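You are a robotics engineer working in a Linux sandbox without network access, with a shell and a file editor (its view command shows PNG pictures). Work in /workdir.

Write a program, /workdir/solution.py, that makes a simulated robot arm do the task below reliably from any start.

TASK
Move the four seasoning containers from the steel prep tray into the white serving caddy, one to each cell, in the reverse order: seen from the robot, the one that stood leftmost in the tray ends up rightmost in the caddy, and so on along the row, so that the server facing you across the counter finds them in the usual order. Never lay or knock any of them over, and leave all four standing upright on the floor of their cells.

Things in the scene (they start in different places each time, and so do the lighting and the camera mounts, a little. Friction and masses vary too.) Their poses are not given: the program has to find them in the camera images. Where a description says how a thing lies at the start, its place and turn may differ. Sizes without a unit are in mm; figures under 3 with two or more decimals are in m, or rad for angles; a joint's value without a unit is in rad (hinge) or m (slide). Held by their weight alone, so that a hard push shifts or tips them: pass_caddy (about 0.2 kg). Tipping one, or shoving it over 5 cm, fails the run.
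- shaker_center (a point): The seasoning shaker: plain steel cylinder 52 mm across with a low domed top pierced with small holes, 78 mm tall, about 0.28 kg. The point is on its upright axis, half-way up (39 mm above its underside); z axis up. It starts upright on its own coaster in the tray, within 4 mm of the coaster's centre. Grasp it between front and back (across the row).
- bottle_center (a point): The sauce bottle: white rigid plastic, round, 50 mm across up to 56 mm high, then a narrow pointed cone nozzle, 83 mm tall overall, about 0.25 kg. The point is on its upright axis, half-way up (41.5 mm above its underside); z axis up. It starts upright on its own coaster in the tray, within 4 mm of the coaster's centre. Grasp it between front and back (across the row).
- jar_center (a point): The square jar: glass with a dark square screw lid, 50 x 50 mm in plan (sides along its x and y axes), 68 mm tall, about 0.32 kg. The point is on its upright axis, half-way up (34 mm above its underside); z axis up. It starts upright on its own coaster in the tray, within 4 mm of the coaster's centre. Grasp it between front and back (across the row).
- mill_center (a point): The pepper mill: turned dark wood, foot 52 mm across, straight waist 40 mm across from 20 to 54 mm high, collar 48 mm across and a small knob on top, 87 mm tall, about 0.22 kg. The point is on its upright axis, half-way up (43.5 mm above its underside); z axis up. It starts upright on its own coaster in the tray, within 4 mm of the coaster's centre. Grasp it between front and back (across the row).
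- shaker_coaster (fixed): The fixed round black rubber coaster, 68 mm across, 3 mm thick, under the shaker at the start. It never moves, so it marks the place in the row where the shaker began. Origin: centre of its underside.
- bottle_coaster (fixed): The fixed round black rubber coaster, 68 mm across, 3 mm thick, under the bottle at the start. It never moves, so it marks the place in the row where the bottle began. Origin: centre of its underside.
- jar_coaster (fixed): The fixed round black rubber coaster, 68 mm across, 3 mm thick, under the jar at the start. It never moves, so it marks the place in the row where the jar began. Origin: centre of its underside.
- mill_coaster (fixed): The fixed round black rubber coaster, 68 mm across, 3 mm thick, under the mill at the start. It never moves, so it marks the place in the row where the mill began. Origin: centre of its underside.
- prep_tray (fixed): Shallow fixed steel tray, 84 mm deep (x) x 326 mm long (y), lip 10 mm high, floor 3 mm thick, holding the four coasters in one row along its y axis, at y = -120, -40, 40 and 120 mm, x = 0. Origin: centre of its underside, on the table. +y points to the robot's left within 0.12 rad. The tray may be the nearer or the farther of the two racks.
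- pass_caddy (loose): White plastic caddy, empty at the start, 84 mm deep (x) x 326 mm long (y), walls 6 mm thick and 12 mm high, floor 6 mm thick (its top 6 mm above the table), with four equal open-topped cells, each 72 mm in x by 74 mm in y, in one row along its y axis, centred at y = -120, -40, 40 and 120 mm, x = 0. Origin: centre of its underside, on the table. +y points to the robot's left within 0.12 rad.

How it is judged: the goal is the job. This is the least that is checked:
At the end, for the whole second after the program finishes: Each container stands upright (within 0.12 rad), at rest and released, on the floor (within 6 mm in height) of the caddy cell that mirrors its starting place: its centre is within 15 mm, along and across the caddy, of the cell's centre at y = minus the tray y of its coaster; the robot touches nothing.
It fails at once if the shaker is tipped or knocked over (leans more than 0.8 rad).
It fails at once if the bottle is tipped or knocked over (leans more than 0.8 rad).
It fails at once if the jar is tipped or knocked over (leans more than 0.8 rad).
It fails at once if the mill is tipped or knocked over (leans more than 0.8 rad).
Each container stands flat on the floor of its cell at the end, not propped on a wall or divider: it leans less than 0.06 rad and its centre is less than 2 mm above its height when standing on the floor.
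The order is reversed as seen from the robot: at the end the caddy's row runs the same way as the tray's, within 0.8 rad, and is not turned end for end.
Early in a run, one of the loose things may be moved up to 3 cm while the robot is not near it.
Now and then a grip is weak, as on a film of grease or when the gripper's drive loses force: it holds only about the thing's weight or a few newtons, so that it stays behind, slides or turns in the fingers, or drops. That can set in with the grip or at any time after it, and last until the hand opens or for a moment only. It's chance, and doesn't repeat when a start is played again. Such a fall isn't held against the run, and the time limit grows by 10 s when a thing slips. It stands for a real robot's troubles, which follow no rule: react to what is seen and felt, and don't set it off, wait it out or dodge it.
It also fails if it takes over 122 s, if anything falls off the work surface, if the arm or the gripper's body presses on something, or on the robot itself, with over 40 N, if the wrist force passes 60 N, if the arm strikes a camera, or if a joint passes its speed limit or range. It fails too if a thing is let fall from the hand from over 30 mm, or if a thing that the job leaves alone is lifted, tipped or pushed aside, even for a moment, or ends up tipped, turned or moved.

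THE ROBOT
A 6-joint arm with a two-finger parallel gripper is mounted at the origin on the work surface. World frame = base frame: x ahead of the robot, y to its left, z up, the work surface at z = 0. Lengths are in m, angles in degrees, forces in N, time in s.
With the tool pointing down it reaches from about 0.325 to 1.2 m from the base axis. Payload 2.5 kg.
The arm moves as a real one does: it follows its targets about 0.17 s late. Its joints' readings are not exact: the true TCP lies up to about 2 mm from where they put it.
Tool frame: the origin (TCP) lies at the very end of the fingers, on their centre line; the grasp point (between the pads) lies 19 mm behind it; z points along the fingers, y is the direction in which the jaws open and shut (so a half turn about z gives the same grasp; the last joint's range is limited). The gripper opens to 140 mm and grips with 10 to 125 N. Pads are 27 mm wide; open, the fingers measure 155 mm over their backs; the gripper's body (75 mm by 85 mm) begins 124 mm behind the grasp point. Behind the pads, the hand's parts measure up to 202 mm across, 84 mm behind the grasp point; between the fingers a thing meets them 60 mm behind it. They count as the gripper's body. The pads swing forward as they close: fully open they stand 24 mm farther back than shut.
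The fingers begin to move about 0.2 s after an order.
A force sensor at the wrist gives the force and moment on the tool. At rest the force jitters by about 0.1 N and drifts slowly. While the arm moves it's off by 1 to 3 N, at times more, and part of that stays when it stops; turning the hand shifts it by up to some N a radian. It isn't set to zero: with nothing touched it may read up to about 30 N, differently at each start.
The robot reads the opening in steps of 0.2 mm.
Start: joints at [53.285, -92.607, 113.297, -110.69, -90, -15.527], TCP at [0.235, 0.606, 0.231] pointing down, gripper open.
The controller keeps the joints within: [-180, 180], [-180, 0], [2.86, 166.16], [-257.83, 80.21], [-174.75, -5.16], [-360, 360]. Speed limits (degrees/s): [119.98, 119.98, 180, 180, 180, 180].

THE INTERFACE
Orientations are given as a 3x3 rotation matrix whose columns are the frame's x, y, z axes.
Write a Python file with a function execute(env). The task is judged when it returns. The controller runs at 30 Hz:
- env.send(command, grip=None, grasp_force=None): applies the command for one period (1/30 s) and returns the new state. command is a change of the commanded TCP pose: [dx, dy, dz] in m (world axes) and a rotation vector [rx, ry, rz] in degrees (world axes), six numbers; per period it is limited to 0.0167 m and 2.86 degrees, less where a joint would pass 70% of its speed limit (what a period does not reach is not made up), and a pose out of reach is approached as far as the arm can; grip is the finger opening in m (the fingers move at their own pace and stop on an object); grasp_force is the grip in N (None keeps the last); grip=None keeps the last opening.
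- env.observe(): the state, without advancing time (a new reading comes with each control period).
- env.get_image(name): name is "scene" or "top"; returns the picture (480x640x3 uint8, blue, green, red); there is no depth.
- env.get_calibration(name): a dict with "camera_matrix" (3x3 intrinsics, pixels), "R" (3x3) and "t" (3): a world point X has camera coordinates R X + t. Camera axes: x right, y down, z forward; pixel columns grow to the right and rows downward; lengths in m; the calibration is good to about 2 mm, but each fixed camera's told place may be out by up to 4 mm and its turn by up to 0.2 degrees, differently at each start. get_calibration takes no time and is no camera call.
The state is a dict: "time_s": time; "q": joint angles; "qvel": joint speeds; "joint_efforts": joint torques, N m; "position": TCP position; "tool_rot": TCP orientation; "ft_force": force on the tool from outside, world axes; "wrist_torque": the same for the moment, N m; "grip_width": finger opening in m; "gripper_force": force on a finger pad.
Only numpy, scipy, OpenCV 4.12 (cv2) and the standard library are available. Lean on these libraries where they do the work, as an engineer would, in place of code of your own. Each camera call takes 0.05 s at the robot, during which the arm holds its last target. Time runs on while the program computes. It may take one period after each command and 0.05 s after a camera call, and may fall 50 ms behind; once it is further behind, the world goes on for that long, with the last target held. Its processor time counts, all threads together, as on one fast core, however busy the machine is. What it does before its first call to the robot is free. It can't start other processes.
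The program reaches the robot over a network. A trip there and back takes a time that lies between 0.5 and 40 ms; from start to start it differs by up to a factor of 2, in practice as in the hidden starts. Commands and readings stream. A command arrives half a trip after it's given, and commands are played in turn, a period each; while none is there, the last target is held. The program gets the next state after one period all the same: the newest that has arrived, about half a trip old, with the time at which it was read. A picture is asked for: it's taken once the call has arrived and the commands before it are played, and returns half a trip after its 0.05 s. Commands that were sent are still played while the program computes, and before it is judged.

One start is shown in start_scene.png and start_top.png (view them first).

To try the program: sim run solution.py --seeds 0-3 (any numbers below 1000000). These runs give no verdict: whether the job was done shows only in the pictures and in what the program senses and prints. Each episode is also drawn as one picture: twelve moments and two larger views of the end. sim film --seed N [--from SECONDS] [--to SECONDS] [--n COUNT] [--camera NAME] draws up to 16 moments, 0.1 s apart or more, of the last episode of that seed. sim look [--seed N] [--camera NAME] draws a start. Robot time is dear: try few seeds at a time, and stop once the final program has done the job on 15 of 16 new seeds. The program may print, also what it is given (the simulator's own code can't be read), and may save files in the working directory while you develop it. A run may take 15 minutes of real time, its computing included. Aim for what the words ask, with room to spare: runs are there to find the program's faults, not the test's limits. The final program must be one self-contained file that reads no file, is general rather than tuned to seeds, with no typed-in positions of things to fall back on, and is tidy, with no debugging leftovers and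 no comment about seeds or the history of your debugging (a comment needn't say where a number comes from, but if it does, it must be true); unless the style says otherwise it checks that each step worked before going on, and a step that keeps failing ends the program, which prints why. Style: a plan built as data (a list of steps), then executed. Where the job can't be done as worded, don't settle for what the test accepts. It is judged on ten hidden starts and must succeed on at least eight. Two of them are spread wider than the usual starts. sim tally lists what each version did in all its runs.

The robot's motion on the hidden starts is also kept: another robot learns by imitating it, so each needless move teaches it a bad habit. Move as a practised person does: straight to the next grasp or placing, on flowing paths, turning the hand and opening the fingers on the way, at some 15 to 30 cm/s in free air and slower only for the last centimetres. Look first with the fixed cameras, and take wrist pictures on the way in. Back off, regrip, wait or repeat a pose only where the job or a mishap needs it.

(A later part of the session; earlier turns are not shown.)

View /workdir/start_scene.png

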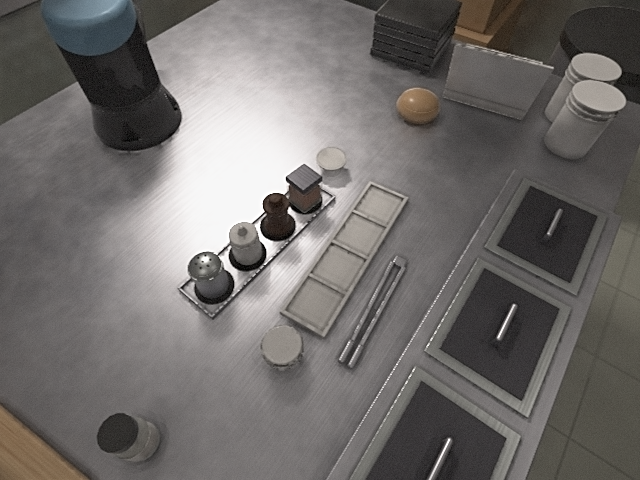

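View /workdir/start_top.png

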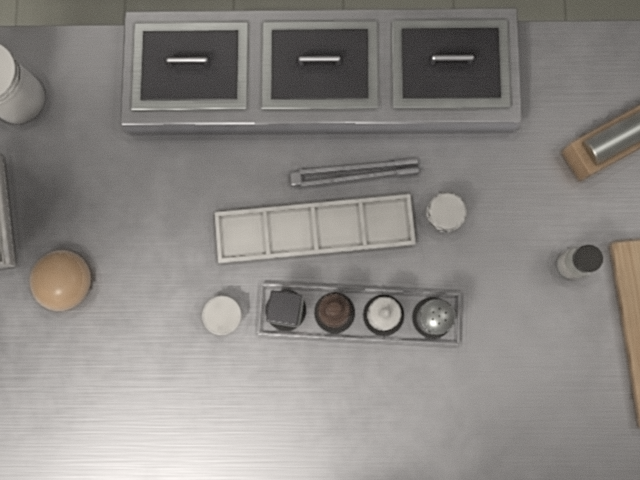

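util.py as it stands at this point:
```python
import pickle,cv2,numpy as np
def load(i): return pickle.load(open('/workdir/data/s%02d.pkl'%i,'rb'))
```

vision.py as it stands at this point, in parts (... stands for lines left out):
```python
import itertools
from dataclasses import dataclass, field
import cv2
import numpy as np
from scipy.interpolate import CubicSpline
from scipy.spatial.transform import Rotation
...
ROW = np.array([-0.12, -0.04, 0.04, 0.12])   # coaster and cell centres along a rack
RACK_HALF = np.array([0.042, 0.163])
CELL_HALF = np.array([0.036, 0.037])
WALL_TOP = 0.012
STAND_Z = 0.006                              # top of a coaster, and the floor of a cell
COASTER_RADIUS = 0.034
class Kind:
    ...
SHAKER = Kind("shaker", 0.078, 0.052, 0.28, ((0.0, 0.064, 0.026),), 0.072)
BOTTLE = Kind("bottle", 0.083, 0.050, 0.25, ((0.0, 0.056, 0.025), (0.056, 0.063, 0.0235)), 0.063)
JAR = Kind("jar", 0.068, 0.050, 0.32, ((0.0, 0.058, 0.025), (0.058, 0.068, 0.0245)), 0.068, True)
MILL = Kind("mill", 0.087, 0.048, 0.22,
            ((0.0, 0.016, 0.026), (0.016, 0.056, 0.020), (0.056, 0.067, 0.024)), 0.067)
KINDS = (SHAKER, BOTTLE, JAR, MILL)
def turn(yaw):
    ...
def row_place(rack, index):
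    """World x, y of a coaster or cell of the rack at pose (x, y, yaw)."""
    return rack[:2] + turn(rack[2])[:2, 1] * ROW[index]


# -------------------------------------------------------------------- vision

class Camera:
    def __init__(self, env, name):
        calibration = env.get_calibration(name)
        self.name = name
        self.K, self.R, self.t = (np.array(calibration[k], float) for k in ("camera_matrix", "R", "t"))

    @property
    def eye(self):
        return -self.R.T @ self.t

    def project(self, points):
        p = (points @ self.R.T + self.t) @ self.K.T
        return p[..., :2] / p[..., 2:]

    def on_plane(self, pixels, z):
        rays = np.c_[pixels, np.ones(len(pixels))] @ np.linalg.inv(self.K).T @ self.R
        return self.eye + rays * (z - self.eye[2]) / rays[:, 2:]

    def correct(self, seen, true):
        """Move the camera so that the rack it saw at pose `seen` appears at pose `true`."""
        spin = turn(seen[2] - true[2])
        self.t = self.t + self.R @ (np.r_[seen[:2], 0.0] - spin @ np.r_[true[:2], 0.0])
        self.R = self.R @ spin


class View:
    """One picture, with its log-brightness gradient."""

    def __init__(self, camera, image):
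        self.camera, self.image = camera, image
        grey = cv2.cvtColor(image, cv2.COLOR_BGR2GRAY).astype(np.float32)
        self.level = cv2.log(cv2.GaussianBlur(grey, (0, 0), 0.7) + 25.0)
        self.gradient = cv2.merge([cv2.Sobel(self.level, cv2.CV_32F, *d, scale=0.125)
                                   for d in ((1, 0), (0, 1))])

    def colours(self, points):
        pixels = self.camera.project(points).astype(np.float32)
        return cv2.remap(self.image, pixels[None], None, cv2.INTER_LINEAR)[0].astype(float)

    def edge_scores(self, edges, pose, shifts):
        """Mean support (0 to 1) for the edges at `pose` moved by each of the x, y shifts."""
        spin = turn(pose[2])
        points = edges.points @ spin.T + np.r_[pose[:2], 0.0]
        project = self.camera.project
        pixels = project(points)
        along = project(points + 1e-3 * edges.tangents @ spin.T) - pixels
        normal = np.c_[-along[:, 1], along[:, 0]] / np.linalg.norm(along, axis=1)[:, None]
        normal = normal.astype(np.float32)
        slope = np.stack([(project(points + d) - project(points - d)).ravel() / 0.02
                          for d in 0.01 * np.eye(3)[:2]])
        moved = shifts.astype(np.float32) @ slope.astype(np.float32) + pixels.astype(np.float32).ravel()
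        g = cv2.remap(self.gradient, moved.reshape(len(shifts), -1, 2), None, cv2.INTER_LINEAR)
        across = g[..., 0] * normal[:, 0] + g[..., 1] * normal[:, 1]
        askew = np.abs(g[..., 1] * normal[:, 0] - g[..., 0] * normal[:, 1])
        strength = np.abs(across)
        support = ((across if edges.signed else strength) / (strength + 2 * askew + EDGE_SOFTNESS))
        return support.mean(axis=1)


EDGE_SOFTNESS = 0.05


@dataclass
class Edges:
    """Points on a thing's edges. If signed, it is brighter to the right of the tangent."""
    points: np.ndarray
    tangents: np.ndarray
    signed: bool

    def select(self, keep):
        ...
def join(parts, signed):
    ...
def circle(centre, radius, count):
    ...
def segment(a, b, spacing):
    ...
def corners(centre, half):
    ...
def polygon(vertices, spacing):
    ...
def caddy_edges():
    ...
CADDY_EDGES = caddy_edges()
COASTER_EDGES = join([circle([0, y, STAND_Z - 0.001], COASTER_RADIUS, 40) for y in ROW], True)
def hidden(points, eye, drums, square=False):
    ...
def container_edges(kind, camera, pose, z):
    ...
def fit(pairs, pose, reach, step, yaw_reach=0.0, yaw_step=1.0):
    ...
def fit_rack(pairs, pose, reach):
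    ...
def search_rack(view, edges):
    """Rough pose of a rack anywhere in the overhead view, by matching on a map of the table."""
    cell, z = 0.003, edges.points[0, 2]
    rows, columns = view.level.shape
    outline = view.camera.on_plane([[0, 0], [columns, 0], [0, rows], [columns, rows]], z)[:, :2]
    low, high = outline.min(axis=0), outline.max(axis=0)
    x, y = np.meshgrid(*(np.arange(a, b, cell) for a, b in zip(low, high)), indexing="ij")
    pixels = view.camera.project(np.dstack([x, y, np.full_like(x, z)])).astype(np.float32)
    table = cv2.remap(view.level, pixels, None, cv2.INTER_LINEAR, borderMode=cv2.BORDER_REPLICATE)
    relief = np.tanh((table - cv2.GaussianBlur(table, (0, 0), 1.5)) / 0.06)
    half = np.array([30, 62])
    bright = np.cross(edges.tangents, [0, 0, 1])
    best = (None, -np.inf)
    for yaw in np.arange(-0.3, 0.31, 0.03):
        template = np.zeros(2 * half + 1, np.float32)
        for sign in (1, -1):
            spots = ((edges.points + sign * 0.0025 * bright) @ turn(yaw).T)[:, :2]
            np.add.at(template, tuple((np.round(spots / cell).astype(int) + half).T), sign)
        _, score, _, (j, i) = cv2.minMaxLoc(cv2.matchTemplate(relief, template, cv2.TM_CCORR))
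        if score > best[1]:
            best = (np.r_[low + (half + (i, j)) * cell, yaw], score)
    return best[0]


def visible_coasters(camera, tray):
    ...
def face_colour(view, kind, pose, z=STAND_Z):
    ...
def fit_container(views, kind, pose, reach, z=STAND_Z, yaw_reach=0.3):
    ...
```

```bash
cd /workdir; cat > solution.py <<'E'
"""Move four seasoning containers from the prep tray into the caddy, in reverse order.

The racks and containers are found by fitting their 3-D edges to both fixed cameras. The job is
then laid out as a list of steps and executed; a step that notices a mishap returns the steps
that put it right. Containers are carried low and around the others, never over them, so that
one that slips has a short fall and nothing to hit.
"""
import itertools
from collections import Counter
from dataclasses import dataclass, field, replace
from typing import Callable, Optional

import cv2
import numpy as np
from scipy.spatial.transform import Rotation

# ------------------------------------------------------------------------------ the things

ROW = np.array([-0.12, -0.04, 0.04, 0.12])   # coaster and cell centres along a rack
RACK_HALF = np.array([0.042, 0.163])
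CELL_HALF = np.array([0.036, 0.037])
WALL_TOP = 0.012
STAND_Z = 0.006                              # top of a coaster, and floor of a cell
COASTER_RADIUS = 0.034
BODY_RADIUS = 0.026                          # of the widest container


@dataclass(frozen=True)
class Kind:
    name: str
    width: float      # between the pads
    drums: tuple      # stacked parts: (bottom, top, radius or half side)
    square: bool = False


SHAKER = Kind("shaker", 0.052, ((0.0, 0.064, 0.026),))
BOTTLE = Kind("bottle", 0.050, ((0.0, 0.056, 0.025), (0.056, 0.063, 0.0235)))
JAR = Kind("jar", 0.050, ((0.0, 0.058, 0.025), (0.058, 0.068, 0.0245)), square=True)
MILL = Kind("mill", 0.048, ((0.0, 0.016, 0.026), (0.016, 0.056, 0.020), (0.056, 0.067, 0.024)))


@dataclass(eq=False)
class Container:
    kind: Kind
    pose: np.ndarray              # x, y of the centre of its underside, and yaw
    cell: int = 0                 # where it belongs in the caddy
    z: float = STAND_Z            # height of the centre of its underside
    lean: np.ndarray = field(default_factory=lambda: np.zeros(2))   # x, y of its axis
    usual_score: dict = field(default_factory=dict)   # per camera, as first seen
    doubtful: bool = False        # its touchdown did not feel like the floor of the cell


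class Failure(Exception):
    """The job cannot be carried on."""


def turn(yaw):
    c, s = np.cos(yaw), np.sin(yaw)
    return np.array([[c, -s, 0.0], [s, c, 0.0], [0.0, 0.0, 1.0]])


def row_pose(rack, index):
    """Pose (x, y, yaw) of a coaster or cell of the rack at pose `rack`."""
    return rack + turn(rack[2])[:, 1] * ROW[index]


def box_distance(points, pose, half):
    """Distance of x, y points from the rectangle at `pose`; negative inside."""
    excess = np.abs((points - pose[:2]) @ turn(pose[2])[:2, :2]) - half
    return np.linalg.norm(np.maximum(excess, 0), axis=-1) + np.minimum(excess.max(axis=-1), 0)


# ----------------------------------------------------------------------------- edge models

@dataclass
class Edges:
    """Points on a thing's edges. If signed, it is brighter to the right of the tangent."""
    points: np.ndarray
    tangents: np.ndarray
    signed: bool

    def select(self, keep):
        return Edges(self.points[keep], self.tangents[keep], self.signed)


def join(parts, signed):
    return Edges(np.vstack([p for p, _ in parts]), np.vstack([t for _, t in parts]), signed)


def circle(centre, radius, count):
    a = np.linspace(0, 2 * np.pi, count, endpoint=False)
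    c, s, zero = np.cos(a), np.sin(a), np.zeros(count)
    return centre + radius * np.column_stack([c, s, zero]), np.column_stack([-s, c, zero])


def segment(a, b, spacing):
    length = np.linalg.norm(b - a)
    count = max(int(length / spacing), 1)
    return a + np.outer((np.arange(count) + 0.5) / count, b - a), np.tile((b - a) / length, (count, 1))


def corners(centre, half):
    return centre + np.array([[1, 1, 0], [-1, 1, 0], [-1, -1, 0], [1, -1, 0]]) * np.r_[half, 0.0]


def polygon(vertices, spacing):
    return [segment(a, b, spacing) for a, b in zip(vertices, np.roll(vertices, -1, axis=0))]


CADDY_EDGES = join(polygon(corners([0, 0, WALL_TOP], RACK_HALF)[::-1], 0.02)
                   + [side for y in ROW for side in polygon(corners([0, y, WALL_TOP], CELL_HALF), 0.012)],
                   signed=True)
COASTER_EDGES = join([circle([0, y, STAND_Z - 0.001], COASTER_RADIUS, 40) for y in ROW], signed=True)


def hidden(points, eye, kind):
    """Which points a container standing at the origin hides from the eye."""
    z, radius = np.array([(z, radius) for bottom, top, radius in kind.drums
                          for z in np.linspace(bottom, top, 2 + int((top - bottom) / 0.008))]).T
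    rays = (eye - points)[:, :2] / (eye[2] - points[:, 2:])
    rise = z[:, None] - points[:, 2]
    reach = np.linalg.norm(points[:, :2] + rays * rise[..., None], np.inf if kind.square else 2, axis=2)
    return ((rise > 1e-4) & (reach < radius[:, None] - 0.0003)).any(axis=0)


def unhidden(edges, pose, camera, containers):
    """Those of the edges at `pose` that the containers do not hide from the camera."""
    points = edges.points @ turn(pose[2]).T + np.r_[pose[:2], 0.0]
    keep = np.ones(len(points), bool)
    for other in containers:
        base, spin = np.r_[other.pose[:2], other.z], turn(other.pose[2])
        keep &= ~hidden((points - base) @ spin, (camera.eye - base) @ spin, other.kind)
    return edges.select(keep) if keep.sum() > 20 else edges


def container_edges(item, camera):
    """The rims and flanks of a container that face the camera."""
    kind, spin = item.kind, turn(item.pose[2])
    tilt = Rotation.from_rotvec(np.r_[-item.lean[1], item.lean[0], 0.0] @ spin).as_matrix()
    eye = (camera.eye - np.r_[item.pose[:2], item.z]) @ spin @ tilt
    slant = np.linalg.norm(eye[:2]) / np.linalg.norm(eye)
    parts = []
    for bottom, top, radius in kind.drums:
        if kind.square:
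            sides = corners(np.zeros(3), (radius, radius))
            parts += [p for z in (bottom, top) for p in polygon(sides + [0, 0, z], 0.005)]
        else:
            side = np.array([-eye[1], eye[0], 0.0]) * radius / np.linalg.norm(eye[:2])
            sides = (side, -side)
            parts += [circle([0, 0, z], radius, 36) for z in (bottom, top)]
        if slant * (top - bottom) > 0.005:
            parts += [segment(s + [0, 0, bottom], s + [0, 0, top], 0.005 / slant) for s in sides]
    edges = join(parts, signed=False)
    edges = edges.select(~hidden(edges.points, eye, kind))
    return Edges(edges.points @ tilt.T + [0, 0, item.z], edges.tangents @ tilt.T, False)


# ---------------------------------------------------------------------------------- vision

EDGE_SOFTNESS = 0.05      # log-brightness step per pixel that counts as half an edge
RACK_SCORE = 0.3          # least edge support for a rack in full view
TRACK_SCORE = 0.15        # the same for the caddy with the hand over it
MOVE_REACH = 0.036        # how far a nudged thing is looked for
DROP_REACH = 0.075        # how far a dropped thing is looked for


class Camera:
    def __init__(self, env, name):
        calibration = env.get_calibration(name)
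        self.name = name
        self.K, self.R, self.t = (np.array(calibration[k], float) for k in ("camera_matrix", "R", "t"))

    @property
    def eye(self):
        return -self.R.T @ self.t

    def project(self, points):
        p = (points @ self.R.T + self.t) @ self.K.T
        return p[..., :2] / p[..., 2:]

    def on_plane(self, pixels, z):
        rays = np.c_[pixels, np.ones(len(pixels))] @ np.linalg.inv(self.K).T @ self.R
        return self.eye + rays * (z - self.eye[2]) / rays[:, 2:]

    def shift(self, offset):
        """Correct the camera's place, so that all it sees lies `offset` (x, y) farther on."""
        self.t = self.t - self.R[:, :2] @ offset


class View:
    """One picture, with its log brightness and the gradient of that."""

    def __init__(self, camera, image):
        self.camera, self.image = camera, image
        grey = cv2.cvtColor(image, cv2.COLOR_BGR2GRAY).astype(np.float32)
        self.level = cv2.log(cv2.GaussianBlur(grey, (0, 0), 0.7) + 25.0)
        self.gradient = cv2.merge([cv2.Sobel(self.level, cv2.CV_32F, *d, scale=0.125)
                                   for d in ((1, 0), (0, 1))])

    def top_colour(self, pose):
        """Blue, green and red of the top of the container at `pose`, highlights left out."""
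        spots = np.vstack([circle(np.r_[pose[:2], 0.074], r, 16)[0] for r in (0.008, 0.012, 0.016)])
        pixels = self.camera.project(spots).astype(np.float32)
        return np.percentile(cv2.remap(self.image, pixels[None], None, cv2.INTER_LINEAR)[0], 35, axis=0)

    def edge_scores(self, edges, pose, shifts):
        """Mean support (up to 1) for the edges at `pose`, moved by each of the x, y shifts."""
        spin, project = turn(pose[2]), self.camera.project
        points = edges.points @ spin.T + np.r_[pose[:2], 0.0]
        pixels = project(points)
        along = project(points + 1e-3 * edges.tangents @ spin.T) - pixels
        tx, ty = (along / np.linalg.norm(along, axis=1)[:, None]).T.astype(np.float32)
        slope = np.stack([(project(points + d) - project(points - d)).ravel() / 0.02
                          for d in 0.01 * np.eye(3)[:2]])
        moved = np.float32(shifts) @ np.float32(slope) + np.float32(pixels).ravel()
        gx, gy = cv2.split(cv2.remap(self.gradient, moved.reshape(len(shifts), -1, 2), None,
                                     cv2.INTER_LINEAR))
        across, askew = gy * tx - gx * ty, np.abs(gx * tx + gy * ty)
        strength = np.abs(across)
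        return ((across if edges.signed else strength) / (strength + 2 * askew + EDGE_SOFTNESS)).mean(axis=1)


def grid(reach, step):
    return np.arange(-round(reach / step), round(reach / step) + 1) * step


def fit(pairs, pose, offsets, turns, avoid=()):
    """Best (pose, score) for the (view, edges) pairs together, on a grid around `pose`."""
    shifts = np.array(np.meshgrid(offsets, offsets)).reshape(2, -1).T
    taken = np.zeros(len(shifts))
    for other in avoid:
        taken += np.linalg.norm(pose[:2] + shifts - other.pose[:2], axis=1) < 1.7 * BODY_RADIUS
    scores = np.array([np.mean([view.edge_scores(edges, pose + [0, 0, yaw], shifts)
                                for view, edges in pairs], axis=0) - taken for yaw in turns])
    i, j = np.unravel_index(scores.argmax(), scores.shape)
    return pose + np.r_[shifts[j], turns[i]], float(scores[i, j])


def fit_rack(pairs, pose, reach, yaw_reach=0.03):
    pose, _ = fit(pairs, pose, grid(reach, 0.003), grid(yaw_reach, 0.03))
    pose, _ = fit(pairs, pose, grid(0.003, 0.0015), grid(0.024, 0.008))
    return fit(pairs, pose, grid(0.001, 0.0005), grid(0.004, 0.004))


def fit_container(views, item, others, reach, yaw_reach):
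    """Best (pose, score) for the container within `reach` of where it is believed to be."""
    pose = item.pose
    for offsets, turns in ((grid(reach, 0.002), grid(yaw_reach, 0.15)),
                           (grid(0.0015, 0.0005), grid(min(yaw_reach, 0.1), 0.025))):
        guess = replace(item, pose=pose)
        pairs = [(view, unhidden(container_edges(guess, view.camera), pose, view.camera, others))
                 for view in views]
        pose, score = fit(pairs, pose, offsets, turns if item.kind.square else [0.0], others)
    return pose, score


def search_rack(view, edges):
    """Rough pose of a rack anywhere in the overhead view, by matching on a map of the table."""
    cell, z = 0.003, edges.points[0, 2]
    rows, columns = view.level.shape
    outline = view.camera.on_plane([[0, 0], [columns, 0], [0, rows], [columns, rows]], z)[:, :2]
    low, high = outline.min(axis=0), outline.max(axis=0)
    x, y = np.meshgrid(*(np.arange(a, b, cell) for a, b in zip(low, high)), indexing="ij")
    pixels = view.camera.project(np.dstack([x, y, np.full_like(x, z)])).astype(np.float32)
    table = cv2.remap(view.level, pixels, None, cv2.INTER_LINEAR, borderMode=cv2.BORDER_REPLICATE)
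    relief = np.tanh((table - cv2.GaussianBlur(table, (0, 0), 1.5)) / 0.06)
    half = np.array([30, 62])
    bright_side = np.cross(edges.tangents, [0, 0, 1])
    best_pose, best_score = None, -np.inf
    for yaw in grid(0.3, 0.03):
        template = np.zeros(2 * half + 1, np.float32)
        for sign in (1, -1):
            spots = ((edges.points + sign * 0.0025 * bright_side) @ turn(yaw).T)[:, :2]
            np.add.at(template, tuple((np.round(spots / cell).astype(int) + half).T), sign)
        _, score, _, (j, i) = cv2.minMaxLoc(cv2.matchTemplate(relief, template, cv2.TM_CCORR))
        if score > best_score:
            best_pose, best_score = np.r_[low + (half + (i, j)) * cell, yaw], score
    return best_pose


class Scene:
    """What is known of the caddy and the containers, and the looks that keep it up to date."""

    def __init__(self, env):
        self.env = env
        self.cameras = {name: Camera(env, name) for name in ("top", "scene")}
        self.caddy = None
        self.containers = []

    def look(self, name):
        return View(self.cameras[name], self.env.get_image(name))

    def look_both(self):
        return [self.look(name) for name in self.cameras]

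    def others(self, item):
        return [other for other in self.containers if other is not item]

    def survey(self):
        """Find everything from scratch; False if a rack cannot be made out."""
        views = self.look_both()
        self.caddy, caddy_score = self._find_caddy(*views)
        tray, tray_score = self._find_tray(views)
        if min(caddy_score, tray_score) < RACK_SCORE:
            return False
        self.containers = self._identify(views, tray)
        for item in self.containers:
            item.pose, _ = fit_container(views, item, self.others(item), 0.004, 0.3)
        for item, view in itertools.product(self.containers, views):
            item.usual_score[view.camera.name] = fit_container([view], item, self.others(item), 0.002, 0)[1]
        return True

    @staticmethod
    def _find_caddy(top, side):
        """Find the caddy in each camera, and share their disagreement out between the two."""
        above, score = fit_rack([(top, CADDY_EDGES)], search_rack(top, CADDY_EDGES), 0.003)
        aslant, side_score = fit_rack([(side, CADDY_EDGES)], above, 0.018)
        if min(score, side_score) < RACK_SCORE:
            return above, score
        half = (aslant - above) / 2
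        top.camera.shift(half[:2])
        side.camera.shift(-half[:2])
        return above + half, score

    @staticmethod
    def _find_tray(views):
        """Find the row of coasters; the rough match may be one coaster out, so try each way."""
        rough = search_rack(views[0], COASTER_EDGES)
        fits = []
        for slide in (-1, 0, 1):
            pose = rough + turn(rough[2])[:, 1] * slide * (ROW[1] - ROW[0])
            stand_ins = [Container(SHAKER, row_pose(pose, i)) for i in range(len(ROW))]
            fits.append(fit_rack([(view, unhidden(COASTER_EDGES, pose, view.camera, stand_ins))
                                  for view in views], pose, 0.006))
        return max(fits, key=lambda result: result[1])

    @staticmethod
    def _identify(views, tray):
        """The mill is the reddest, the jar the squarest, the bottle the brighter of the rest."""
        poses = [row_pose(tray, i) for i in range(len(ROW))]
        colours = [views[0].top_colour(pose) for pose in poses]

        def squareness(i):
            square, round_ = (fit_container(views, Container(kind, poses[i]), [], 0.004, 0.15)[1]
                              for kind in (JAR, SHAKER))
            return square - round_

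        tests = ((MILL, lambda i: colours[i][2] / (colours[i][0] + 1)), (JAR, squareness),
                 (BOTTLE, lambda i: colours[i][2]), (SHAKER, lambda i: 0))
        slots, found = list(range(len(ROW))), []
        for kind, test in tests:
            slot = max(slots, key=test)
            slots.remove(slot)
            found.append(Container(kind, poses[slot], cell=len(ROW) - 1 - slot))
        return sorted(found, key=lambda item: item.cell)

    def caddy_moved(self, views):
        """Follow the caddy; True if it is no longer where it was."""
        pairs = [(view, CADDY_EDGES) for view in views]
        _, stayed = fit(pairs, self.caddy, grid(0.001, 0.001), grid(0.008, 0.008))
        pose, score = fit_rack(pairs, self.caddy, MOVE_REACH, 0.12)
        if score < max(TRACK_SCORE, 1.15 * stayed):
            return False
        self.caddy = pose
        return True

    def sight(self, view, item):
        """Follow a standing container in one view: 'stayed', 'moved' or 'unseen'."""
        usual, others = item.usual_score[view.camera.name], self.others(item)
        _, stayed = fit_container([view], item, others, 0.002, 0)
        if stayed > 0.85 * usual:
            return "stayed"
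        pose, score = fit_container([view], item, others, MOVE_REACH, 0.15)
        if score > max(0.75 * usual, 1.25 * stayed):
            item.pose = pose
            return "moved"
        return "stayed" if stayed > 0.55 * usual else "unseen"

    def search(self, views, item, reach):
        """Find a container that stands upright or propped on a wall; False if there is none."""
        others = self.others(item)
        guess = replace(item, z=STAND_Z, lean=np.zeros(2))
        middle, _ = fit_container(views, guess, others, reach, 0.75)
        stances = [(z, np.zeros(2)) for z in (0.0, STAND_Z)]
        stances += [(z, angle * direction[:2]) for z, angle in ((0.009, 0.13), (0.007, 0.26))
                    for direction in circle(np.zeros(3), 1.0, 8)[0]]
        best, best_score = None, -np.inf
        for z, lean in stances:
            guess = replace(item, pose=middle - np.r_[0.045 * lean, 0.0], z=z, lean=lean)
            guess.pose, score = fit_container(views, guess, others, 0.01, 0.15)
            if lean.any():
                score *= 0.95     # upright, unless it clearly leans
            if score > best_score:
                best, best_score = guess, score
        if best_score < 0.7 * np.mean(list(item.usual_score.values())):
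            return False
        item.pose, item.z, item.lean = best.pose, best.z, best.lean
        return True

    def seated(self, item):
        """Whether the container, as last seen, stands flat in its cell."""
        outside = box_distance(item.pose[:2], row_pose(self.caddy, item.cell), CELL_HALF - BODY_RADIUS)
        return outside < 0.002 and not item.lean.any()


# ---------------------------------------------------------------------------------- motion

PERIOD = 1 / 30
ACCELERATION = 0.9
MAX_STEP = 0.012          # per period, within what the controller passes on unclipped
TRAVEL_SPEED = 0.28
CARRY_SPEED = 0.22
LANDING_SPEED = 0.025
CREEP_SPEED = 0.008
TRAVEL_Z = 0.125          # fingertips, clear of the tallest container
CLEAR_Z = 0.1             # the lowest the fingertips may go before the target is confirmed
GRASP_DEPTH = 0.022       # fingertips above a held container's underside
LOW_CARRY_Z = 0.076       # a carried container's underside, clear of racks, cups and tongs
HIGH_CARRY_Z = 0.12       # the same, clear of the other containers too
HELD_HALF = np.array([0.035, 0.026])   # a held container with the pads, in plan
OPENING = 0.09
SQUEEZE = 0.01            # the fingers are sent this far into the container's width
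GRIP_FORCE = 20.0         # light, so that the pads give way before anything is pressed hard
TOUCH_FORCE = 3.0
BUMP_FORCE = 9.0


def arc_length(points):
    return np.r_[0.0, np.cumsum(np.linalg.norm(np.diff(points, axis=0), axis=1))]


def interpolate(at, knots, points):
    return np.column_stack([np.interp(at, knots, column) for column in points.T])


def bezier(controls, count):
    """Points on cubic Bezier curves, whose four control points lie along the last axis but one."""
    u = np.linspace(0, 1, count)[:, None]
    return np.hstack([(1 - u) ** 3, 3 * u * (1 - u) ** 2, 3 * u ** 2 * (1 - u), u ** 3]) @ controls


def arch(ground, start_z, cruise_z, end_z, radius):
    """A path that rises, follows the x, y track `ground` and descends, with round corners."""
    along = arc_length(ground)
    length = along[-1] + 1e-6
    rise, fall = (np.clip(cruise_z - z, 0.0, radius) for z in (start_z, end_z))
    run_up, run_down = np.array([rise, fall]) * min(1.0, length / (rise + fall + 1e-9))
    first_z = max(start_z, cruise_z)
    last_z = max(end_z, cruise_z)
    up = [[0, first_z - rise], [0, first_z - rise / 3], [run_up / 3, first_z], [run_up, first_z]]
    down = [[length - run_down, last_z], [length - run_down / 3, last_z],
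            [length, last_z - fall / 3], [length, last_z - fall]]
    if first_z > last_z:
        down[0][1] += (first_z - last_z) * run_down / length
        down[1][1] += (first_z - last_z) * run_down / length / 3
    profile = np.vstack([[0, start_z], bezier(np.array(up), 60), bezier(np.array(down), 60), [length, end_z]])
    arc = arc_length(profile)
    profile = interpolate(np.linspace(0, arc[-1], max(int(arc[-1] / 0.001), 8)), arc, profile)
    return np.c_[interpolate(profile[:, 0], along, ground), profile[:, 1]]


def timing(path, speeds, end_speed):
    """The (fractional) path index for each period, within the speed and acceleration limits."""
    ds = arc_length(path)[-1] / (len(path) - 1) + 1e-9
    wide = np.pad(path, ((3, 3), (0, 0)), "reflect", reflect_type="odd")
    bend = np.linalg.norm(wide[6:] - 2 * path + wide[:-6], axis=1) / (3 * ds) ** 2
    v2 = np.minimum(np.square(speeds), ACCELERATION / (bend + 1e-6))
    v2[0], v2[-1] = 0.0, end_speed ** 2
    budget = 2 * ACCELERATION * ds * np.arange(len(path))
    v2 = np.minimum.accumulate(v2 - budget) + budget
    v2 = np.minimum.accumulate((v2 + budget)[::-1])[::-1] - budget
    v = np.sqrt(np.maximum(v2, 0.0))
    t = np.r_[0.0, np.cumsum(2 * ds / (v[1:] + v[:-1]))]
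    return np.interp(np.linspace(0, t[-1], int(np.ceil(t[-1] / PERIOD)) + 1)[1:], t, np.arange(len(t)))


def route_around(start, goal, others):
    """The shortest smooth x, y track that takes a held container past the others, or None."""
    shares = np.array(list(itertools.product((0.0, 0.33, 0.67, 1.0, 1.3), repeat=2))) * (goal - start)
    tracks = np.array([[start, start + a, goal - b, goal] for a, b in itertools.product(shares, repeat=2)])
    points = bezier(tracks, 30)
    steps = np.diff(points, axis=1)
    lengths = np.linalg.norm(steps, axis=2) + 1e-9
    headings = steps / lengths[..., None]
    swerve = (np.diff(headings, axis=1) ** 2).sum(axis=(1, 2))
    cost = lengths.sum(axis=1) + 0.3 * swerve
    for other in others:
        gaps = box_distance(points, other.pose, HELD_HALF + BODY_RADIUS)
        cost[gaps.min(axis=1) < min(0.015, gaps[0, [0, -1]].min() - 0.001)] = np.inf
    return bezier(tracks[cost.argmin()], 400) if np.isfinite(cost.min()) else None


def grasp_yaw(item, row_yaw, others):
    """Jaws across the row, and square on the jar; turned further only if a neighbour is in the way."""
    if item.kind.square:
        nearest = row_yaw + (item.pose[2] - row_yaw + np.pi / 4) % (np.pi / 2) - np.pi / 4
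        choices = (nearest, nearest - np.copysign(np.pi / 2, nearest - row_yaw))
    else:
        choices = row_yaw + np.array([0.0, 0.4, -0.4, 0.8, -0.8, 1.2, -1.2, np.pi / 2])
    centres = np.array([other.pose[:2] for other in others])
    for yaw in choices:
        gaps = box_distance(centres, np.r_[item.pose[:2], yaw], [OPENING / 2 + 0.015, 0.014])
        if gaps.min() > BODY_RADIUS + 0.008:
            return yaw
    raise Failure(f"there is no room for the fingers around the {item.kind.name}")


class Arm:
    """The arm, tool pointing down. Its yaw is the direction in which the jaws open."""

    def __init__(self, env):
        self.env = env
        self.state = env.observe()
        self.target = np.array(self.state["position"], float)
        jaws = np.array(self.state["tool_rot"])[:, 1]
        self.yaw = np.arctan(jaws[1] / jaws[0])
        self.opening = None
        self.tare = np.array(self.state["ft_force"], float)

    @property
    def position(self):
        return np.array(self.state["position"])

    @property
    def force(self):
        return np.array(self.state["ft_force"]) - self.tare

    @property
    def width(self):
        return self.state["grip_width"]

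    @property
    def gripping_firmly(self):
        return self.state["gripper_force"] > GRIP_FORCE / 2

    def step(self, target, yaw=None):
        """One period's move towards the target."""
        move = target - self.target
        move *= min(1.0, MAX_STEP / (np.linalg.norm(move) + 1e-12))
        spin = 0.0 if yaw is None else np.clip(yaw - self.yaw, -0.045, 0.045)
        self.state = self.env.send(np.r_[move, 0.0, 0.0, np.degrees(spin)],
                                   grip=self.opening, grasp_force=GRIP_FORCE)
        self.target, self.yaw = self.target + move, self.yaw + spin

    def follow(self, path, yaw, speeds, end_speed=0.0):
        """Move along the path, turning while it runs level; yields after each period."""
        ground = arc_length(path[:, :2])
        start_yaw = self.yaw
        speeds = np.minimum(speeds, 0.8 * max(ground[-1], 0.03) / (abs(yaw - start_yaw) + 1e-6))
        progress = np.clip(ground / (0.9 * ground[-1] + 1e-9), 0, 1)
        yaws = start_yaw + (yaw - start_yaw) * progress ** 2 * (3 - 2 * progress)
        for pose in interpolate(timing(path, speeds, end_speed), np.arange(len(path)), np.c_[path, yaws]):
            self.step(pose[:3], pose[3])
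            yield

    def move_to(self, goal, speed):
        """Move in a straight line."""
        for _ in self.follow(np.linspace(self.target, goal, 100), self.yaw, speed):
            pass

    def halt(self, rise=0.0):
        """Call the target back to where the arm is, which is some way behind it."""
        here = self.position + [0, 0, rise]
        while np.linalg.norm(here - self.target) > 1e-5:
            self.step(here)

    def wait_until(self, done, seconds):
        for _ in range(round(seconds / PERIOD)):
            if done():
                return True
            self.step(self.target)
        return done()

    def settle(self, tolerance):
        self.wait_until(lambda: np.linalg.norm(self.position - self.target) < tolerance, 0.6)


# -------------------------------------------------------------------------------- the plan

MAX_SETBACKS = 5          # per container


@dataclass
class Step:
    action: Callable      # a method of Job; returns a Setback if the step did not work
    item: Optional[Container] = None


@dataclass
class Setback:
    reason: str
    item: Container
    remedy: list          # steps that replace the container's remaining ones


def transfer(item, first=None):
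    """The steps that move one container into its cell, from the action `first` on."""
    actions = [Job.reach, Job.grasp, Job.carry, Job.release]
    return [Step(action, item) for action in actions[actions.index(first) if first else 0:]]


def build_plan(containers):
    """Working along the row from one end leaves a free lane for each container in turn."""
    return [step for item in containers for step in transfer(item)] + [Step(Job.inspect)]


class Job:
    def __init__(self, env):
        self.arm, self.scene = Arm(env), Scene(env)
        self.home = self.arm.target.copy()
        self.held_width = 0.0
        self.held_depth = 0.0     # fingertips above the held container's underside
        self.carry_high = False

    def run(self):
        if not any(self.scene.survey() for _ in range(3)):
            raise Failure("cannot make out the tray and the caddy")
        plan, setbacks = build_plan(self.scene.containers), Counter()
        while plan:
            step = plan.pop(0)
            setback = step.action(self, step.item)
            if setback is None:
                continue
            name = setback.item.kind.name
            setbacks[name] += 1
            if setbacks[name] > MAX_SETBACKS:
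                raise Failure(f"the {name} keeps failing: {setback.reason}")
            print(f"{name}: {setback.reason}")
            plan = setback.remedy + [later for later in plan if later.item is not setback.item]

    def reach(self, item):
        """Fly over to the container and down around it, confirming its place on the way in."""
        arm, scene = self.arm, self.scene
        arm.opening = OPENING
        row_yaw = scene.caddy[2] if item.lean.any() else item.pose[2]
        yaw = grasp_yaw(item, np.clip(row_yaw, -0.3, 0.3), scene.others(item))
        goal = item.pose[:2] + turn(yaw)[:2, 0] * (0.04 * item.lean @ turn(yaw)[:2, 0])
        grasp_z = item.z + GRASP_DEPTH
        path = arch(np.array([arm.target[:2], goal]), arm.target[2], TRAVEL_Z, grasp_z, 0.055)
        speeds = np.interp(arc_length(path[::-1])[::-1], [0.0, 0.08], [0.08, TRAVEL_SPEED])
        confirmed, last_z = False, arm.target[2]
        for _ in arm.follow(path, yaw, speeds):
            descending, last_z = arm.target[2] < last_z, arm.target[2]
            if descending and last_z < CLEAR_Z + 0.005 and not confirmed:
                sight = scene.sight(scene.look("scene"), item)
                if sight == "moved":
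                    return Setback("it has been moved", item, transfer(item))
                if sight == "unseen":
                    return Setback("it is not where it was", item, self.search_steps(item))
                confirmed = True
            if confirmed and arm.force[2] > BUMP_FORCE:
                arm.halt(rise=0.01)
                return Setback("a finger came down on something", item, self.search_steps(item))

    def grasp(self, item):
        """Close the fingers, checking on the caddy while they start to move."""
        arm = self.arm
        arm.settle(0.008)
        arm.opening = item.kind.width - SQUEEZE
        arm.step(arm.target)
        self.scene.caddy_moved([self.scene.look("scene")])
        arm.step(arm.target)
        arm.tare = np.array(arm.state["ft_force"], float)
        fits = lambda: abs(arm.width - item.kind.width) < 0.0045
        if arm.wait_until(lambda: arm.gripping_firmly and fits(), 0.8):
            arm.step(arm.target)
            self.held_width, self.held_depth = arm.width, arm.position[2] - item.z
            self.carry_high = False
            return None
        if fits():
            return Setback("the grip is weak", item, self.regrip_steps(item))
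        return Setback("the fingers did not close on it", item, self.search_steps(item))

    def carry(self, item):
        """Lift the container, take it round the others and lower it until it touches its cell."""
        arm, scene = self.arm, self.scene
        cell = row_pose(scene.caddy, item.cell)
        start, landing_z = arm.target.copy(), STAND_Z + self.held_depth
        ground = None if self.carry_high else route_around(start[:2], cell[:2], scene.others(item))
        cruise_z = self.held_depth + (HIGH_CARRY_Z if ground is None else LOW_CARRY_Z)
        if ground is None:
            ground = np.array([start[:2], cell[:2]])
        path = arch(ground, start[2], cruise_z, landing_z, 0.03)
        speeds = np.interp(arc_length(path[::-1])[::-1], [0.005, 0.05], [LANDING_SPEED, CARRY_SPEED])
        confirmed, last_z = False, start[2]
        for _ in itertools.chain(arm.follow(path, cell[2], speeds, CREEP_SPEED), self.creep()):
            descending, last_z = arm.target[2] < last_z, arm.target[2]
            if arm.width < self.held_width - SQUEEZE / 2:
                return self.let_go(item)
            if confirmed:
                if arm.force[2] > TOUCH_FORCE:
                    arm.halt()
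                    item.doubtful = abs(arm.position[2] - landing_z) > 0.003 or item.lean.any()
                    break
            elif descending and last_z < cruise_z - 0.025:
                if scene.caddy_moved([scene.look("scene")]):
                    return Setback("the caddy has been moved", item, transfer(item, Job.carry))
                confirmed = True
            elif arm.position[2] > start[2] + 0.01 and np.linalg.norm(arm.force) > BUMP_FORCE:
                arm.halt()
                self.carry_high = True
                return Setback("it touched something on the way", item, transfer(item, Job.carry))
        else:
            item.doubtful = True
        item.pose, item.z, item.lean = cell, STAND_Z, np.zeros(2)
        return None

    def creep(self):
        """Feel the last millimetres down; yields after each period."""
        for _ in range(round(0.004 / (CREEP_SPEED * PERIOD))):
            self.arm.step(self.arm.target - [0, 0, CREEP_SPEED * PERIOD])
            yield

    def let_go(self, item):
        """The container has left the fingers: stop and get them clear of it."""
        arm = self.arm
        arm.opening = OPENING
        if np.linalg.norm(arm.position[:2] - item.pose[:2]) > 0.02:
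            item.pose = np.r_[arm.position[:2], arm.yaw]
        arm.halt(rise=0.015)
        return Setback("it slipped out of the fingers", item, self.search_steps(item))

    def release(self, item):
        arm = self.arm
        arm.opening = OPENING
        if not arm.wait_until(lambda: arm.width > item.kind.width + 0.012, 1.5):
            raise Failure("the fingers do not open")

    @staticmethod
    def regrip_steps(item):
        return [Step(Job.release, item)] + transfer(item, Job.grasp)

    @staticmethod
    def search_steps(item):
        return [Step(Job.release, item), Step(Job.find, item)] + transfer(item)

    def rise(self):
        arm = self.arm
        arm.move_to(np.r_[arm.target[:2], max(arm.target[2], TRAVEL_Z)], TRAVEL_SPEED)
        arm.settle(0.01)

    def stand_aside(self, pose):
        """Draw back towards the starting place until both cameras see what is at `pose`."""
        arm = self.arm
        way = self.home - arm.target
        share = np.clip((pose[1] + 0.35 - arm.target[1]) / max(way[1], 1e-3), 0.0, 1.0)
        goal = arm.target + share * way
        path = arch(np.array([arm.target[:2], goal[:2]]), arm.target[2], TRAVEL_Z,
                    max(goal[2], TRAVEL_Z), 0.055)
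        for _ in arm.follow(path, arm.yaw, TRAVEL_SPEED):
            pass
        arm.settle(0.01)
        views = self.scene.look_both()
        self.scene.caddy_moved(views)
        return views

    def find(self, item):
        """Look for a lost container: first under the hand, then with the arm out of the way."""
        scene = self.scene
        self.rise()
        view = scene.look("scene")
        standing = replace(item, lean=np.zeros(2))
        pose, score = fit_container([view], standing, scene.others(item), 0.004, 0.15)
        if score > 0.9 * item.usual_score["scene"] and not item.lean.any():
            item.pose = pose
        elif not scene.search(self.stand_aside(item.pose), item, DROP_REACH):
            raise Failure(f"the {item.kind.name} is not to be seen standing")
        if scene.seated(item):
            return Setback("it came down in its cell", item, [])
        return None

    def inspect(self, _):
        """Lift the hand clear and check that each container stands flat in its cell."""
        scene = self.scene
        self.rise()
        view = scene.look("scene")
        scene.caddy_moved([view])
        for item in scene.containers:
            guess = replace(item, pose=row_pose(scene.caddy, item.cell))
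            pose, score = fit_container([view], guess, scene.others(item), 0.008, 0.15)
            if score > 0.6 * item.usual_score["scene"]:
                item.pose = pose
            else:
                item.doubtful = True
        doubtful = [item for item in scene.containers if item.doubtful or not scene.seated(item)]
        if not doubtful:
            return None
        views = self.stand_aside(max((item.pose for item in doubtful), key=lambda pose: pose[1]))
        for item in doubtful:
            if not scene.search(views, item, MOVE_REACH):
                raise Failure(f"the {item.kind.name} is not to be seen standing in the caddy")
            item.doubtful = False
            if not scene.seated(item):
                return Setback("it is not flat in its cell", item, transfer(item) + [Step(Job.inspect)])
        return None


def execute(env):
    try:
        Job(env).run()
        print("All four containers stand in the caddy.")
    except Failure as failure:
        print(f"Stopped: {failure}.")
E
cat > t4.py <<'E'
from util import *; from solution import *; import time
cv2.setNumThreads(1)
np.set_printoptions(precision=3,suppress=True,linewidth=200)
class Env:
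    def __init__(s,d): s.d=d
    def get_calibration(s,n): return s.d[n+'_cal']
    def get_image(s,n): return s.d[n]
tiles=[]
for i in range(24):
    d=load(i); S=Scene(Env(d)); t0=time.time(); ok=S.survey(); t1=time.time()
    v=S.look('scene'); m=S.caddy_moved([v]); t2=time.time()
    s=[S.sight(v,c) for c in S.containers]; t3=time.time()
    im=d['top'].copy(); cam=S.cameras['top']; rt=[]
    for c in S.containers:
        cv2.putText(im,c.kind.name[0],tuple(cam.project(np.r_[c.pose[:2],.07]).astype(int)),0,.6,(0,255,255),2)
        g=row_pose(S.caddy,c.cell); t4=time.time(); r=route_around(c.pose[:2],g[:2],S.others(c)); rt.append(time.time()-t4)
        if r is None: print('NOROUTE')
        else: cv2.polylines(im,[cam.project(np.c_[r,np.zeros(len(r))]).astype(np.int32)],False,[(0,0,255),(0,255,0),(255,0,0),(255,0,255)][c.cell],1,cv2.LINE_AA)
        c.pose=g
    print(i,ok,m,set(s),''.join(c.kind.name[0] for c in S.containers),np.array([list(c.usual_score.values()) for c in S.containers]).T.ravel(),np.array([t1-t0,t2-t1,t3-t2,max(rt)]))
    tiles.append(im[110:390,60:540])
cv2.imwrite('z.png',np.vstack([np.hstack(tiles[r*4:r*4+4]) for r in range(6)]))
E
OMP_NUM_THREADS=1 python3 t4.py
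```

View /workdir/z.png

```text
0 True False {'stayed'} mbjs [0.478 0.629 0.607 0.629 0.327 0.457 0.485 0.45 ] [0.136 0.012 0.007 0.005]
1 True False {'stayed'} jmsb [0.543 0.508 0.476 0.572 0.605 0.357 0.514 0.53 ] [0.127 0.012 0.007 0.005]
2 True False {'stayed'} bmsj [0.652 0.603 0.564 0.578 0.547 0.387 0.447 0.489] [0.13  0.011 0.007 0.005]
3 True False {'stayed'} jbms [0.531 0.626 0.459 0.463 0.535 0.595 0.348 0.528] [0.129 0.012 0.007 0.005]
4 True False {'stayed'} sbjm [0.563 0.684 0.453 0.567 0.398 0.555 0.507 0.324] [0.125 0.01  0.007 0.005]
5 True False {'stayed'} msbj [0.547 0.51  0.65  0.601 0.443 0.554 0.616 0.59 ] [0.125 0.011 0.007 0.005]
6 True False {'stayed'} jmbs [0.584 0.515 0.616 0.522 0.51  0.334 0.538 0.39 ] [0.127 0.011 0.007 0.005]
7 True False {'stayed'} jsmb [0.573 0.502 0.437 0.633 0.533 0.422 0.358 0.563] [0.128 0.011 0.007 0.005]
8 True False {'stayed'} mjbs [0.504 0.629 0.614 0.585 0.348 0.508 0.552 0.457] [0.123 0.011 0.007 0.005]
9 True False {'stayed'} bmjs [0.629 0.504 0.588 0.538 0.452 0.424 0.583 0.526] [0.126 0.012 0.007 0.005]
10 True False {'stayed'} jsbm [0.478 0.539 0.707 0.511 0.397 0.397 0.405 0.296] [0.125 0.011 0.007 0.005]
11 True False {'stayed'} bjsm [0.637 0.568 0.569 0.597 0.536 0.501 0.481 0.404] [0.126 0.011 0.007 0.005]
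12 True False {'stayed'} mjsb [0.547 0.585 0.54  0.617 0.385 0.52  0.452 0.535] [0.124 0.011 0.007 0.005]
13 True False {'stayed'} jbms [0.469 0.675 0.513 0.575 0.503 0.532 0.409 0.547] [0.127 0.011 0.007 0.005]
14 True False {'stayed'} mbjs [0.576 0.666 0.561 0.514 0.337 0.555 0.486 0.418] [0.127 0.012 0.007 0.005]
15 True False {'stayed'} mbjs [0.386 0.603 0.536 0.502 0.368 0.563 0.554 0.535] [0.124 0.011 0.007 0.005]
16 True False {'stayed'} sbmj [0.538 0.674 0.491 0.569 0.556 0.529 0.468 0.565] [0.126 0.011 0.007 0.005]
17 True False {'stayed'} mjbs [0.515 0.544 0.677 0.534 0.455 0.584 0.5   0.487] [0.125 0.011 0.008 0.005]
18 True False {'stayed'} jmsb [0.635 0.537 0.509 0.607 0.516 0.312 0.481 0.546] [0.124 0.011 0.007 0.005]
19 True False {'stayed'} jsbm [0.542 0.518 0.634 0.486 0.564 0.483 0.557 0.397] [0.122 0.011 0.007 0.005]
20 True False {'stayed'} mbsj [0.545 0.589 0.454 0.472 0.441 0.592 0.497 0.582] [0.125 0.011 0.007 0.005]
21 True False {'stayed'} bsjm [0.518 0.479 0.522 0.411 0.562 0.491 0.569 0.445] [0.124 0.011 0.007 0.005]
22 True False {'stayed'} jsbm [0.552 0.503 0.595 0.48  0.454 0.477 0.546 0.315] [0.124 0.011 0.007 0.005]
23 True False {'stayed'} bsjm [0.64  0.52  0.575 0.589 0.518 0.455 0.506 0.404] [0.126 0.012 0.007 0.005]
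```

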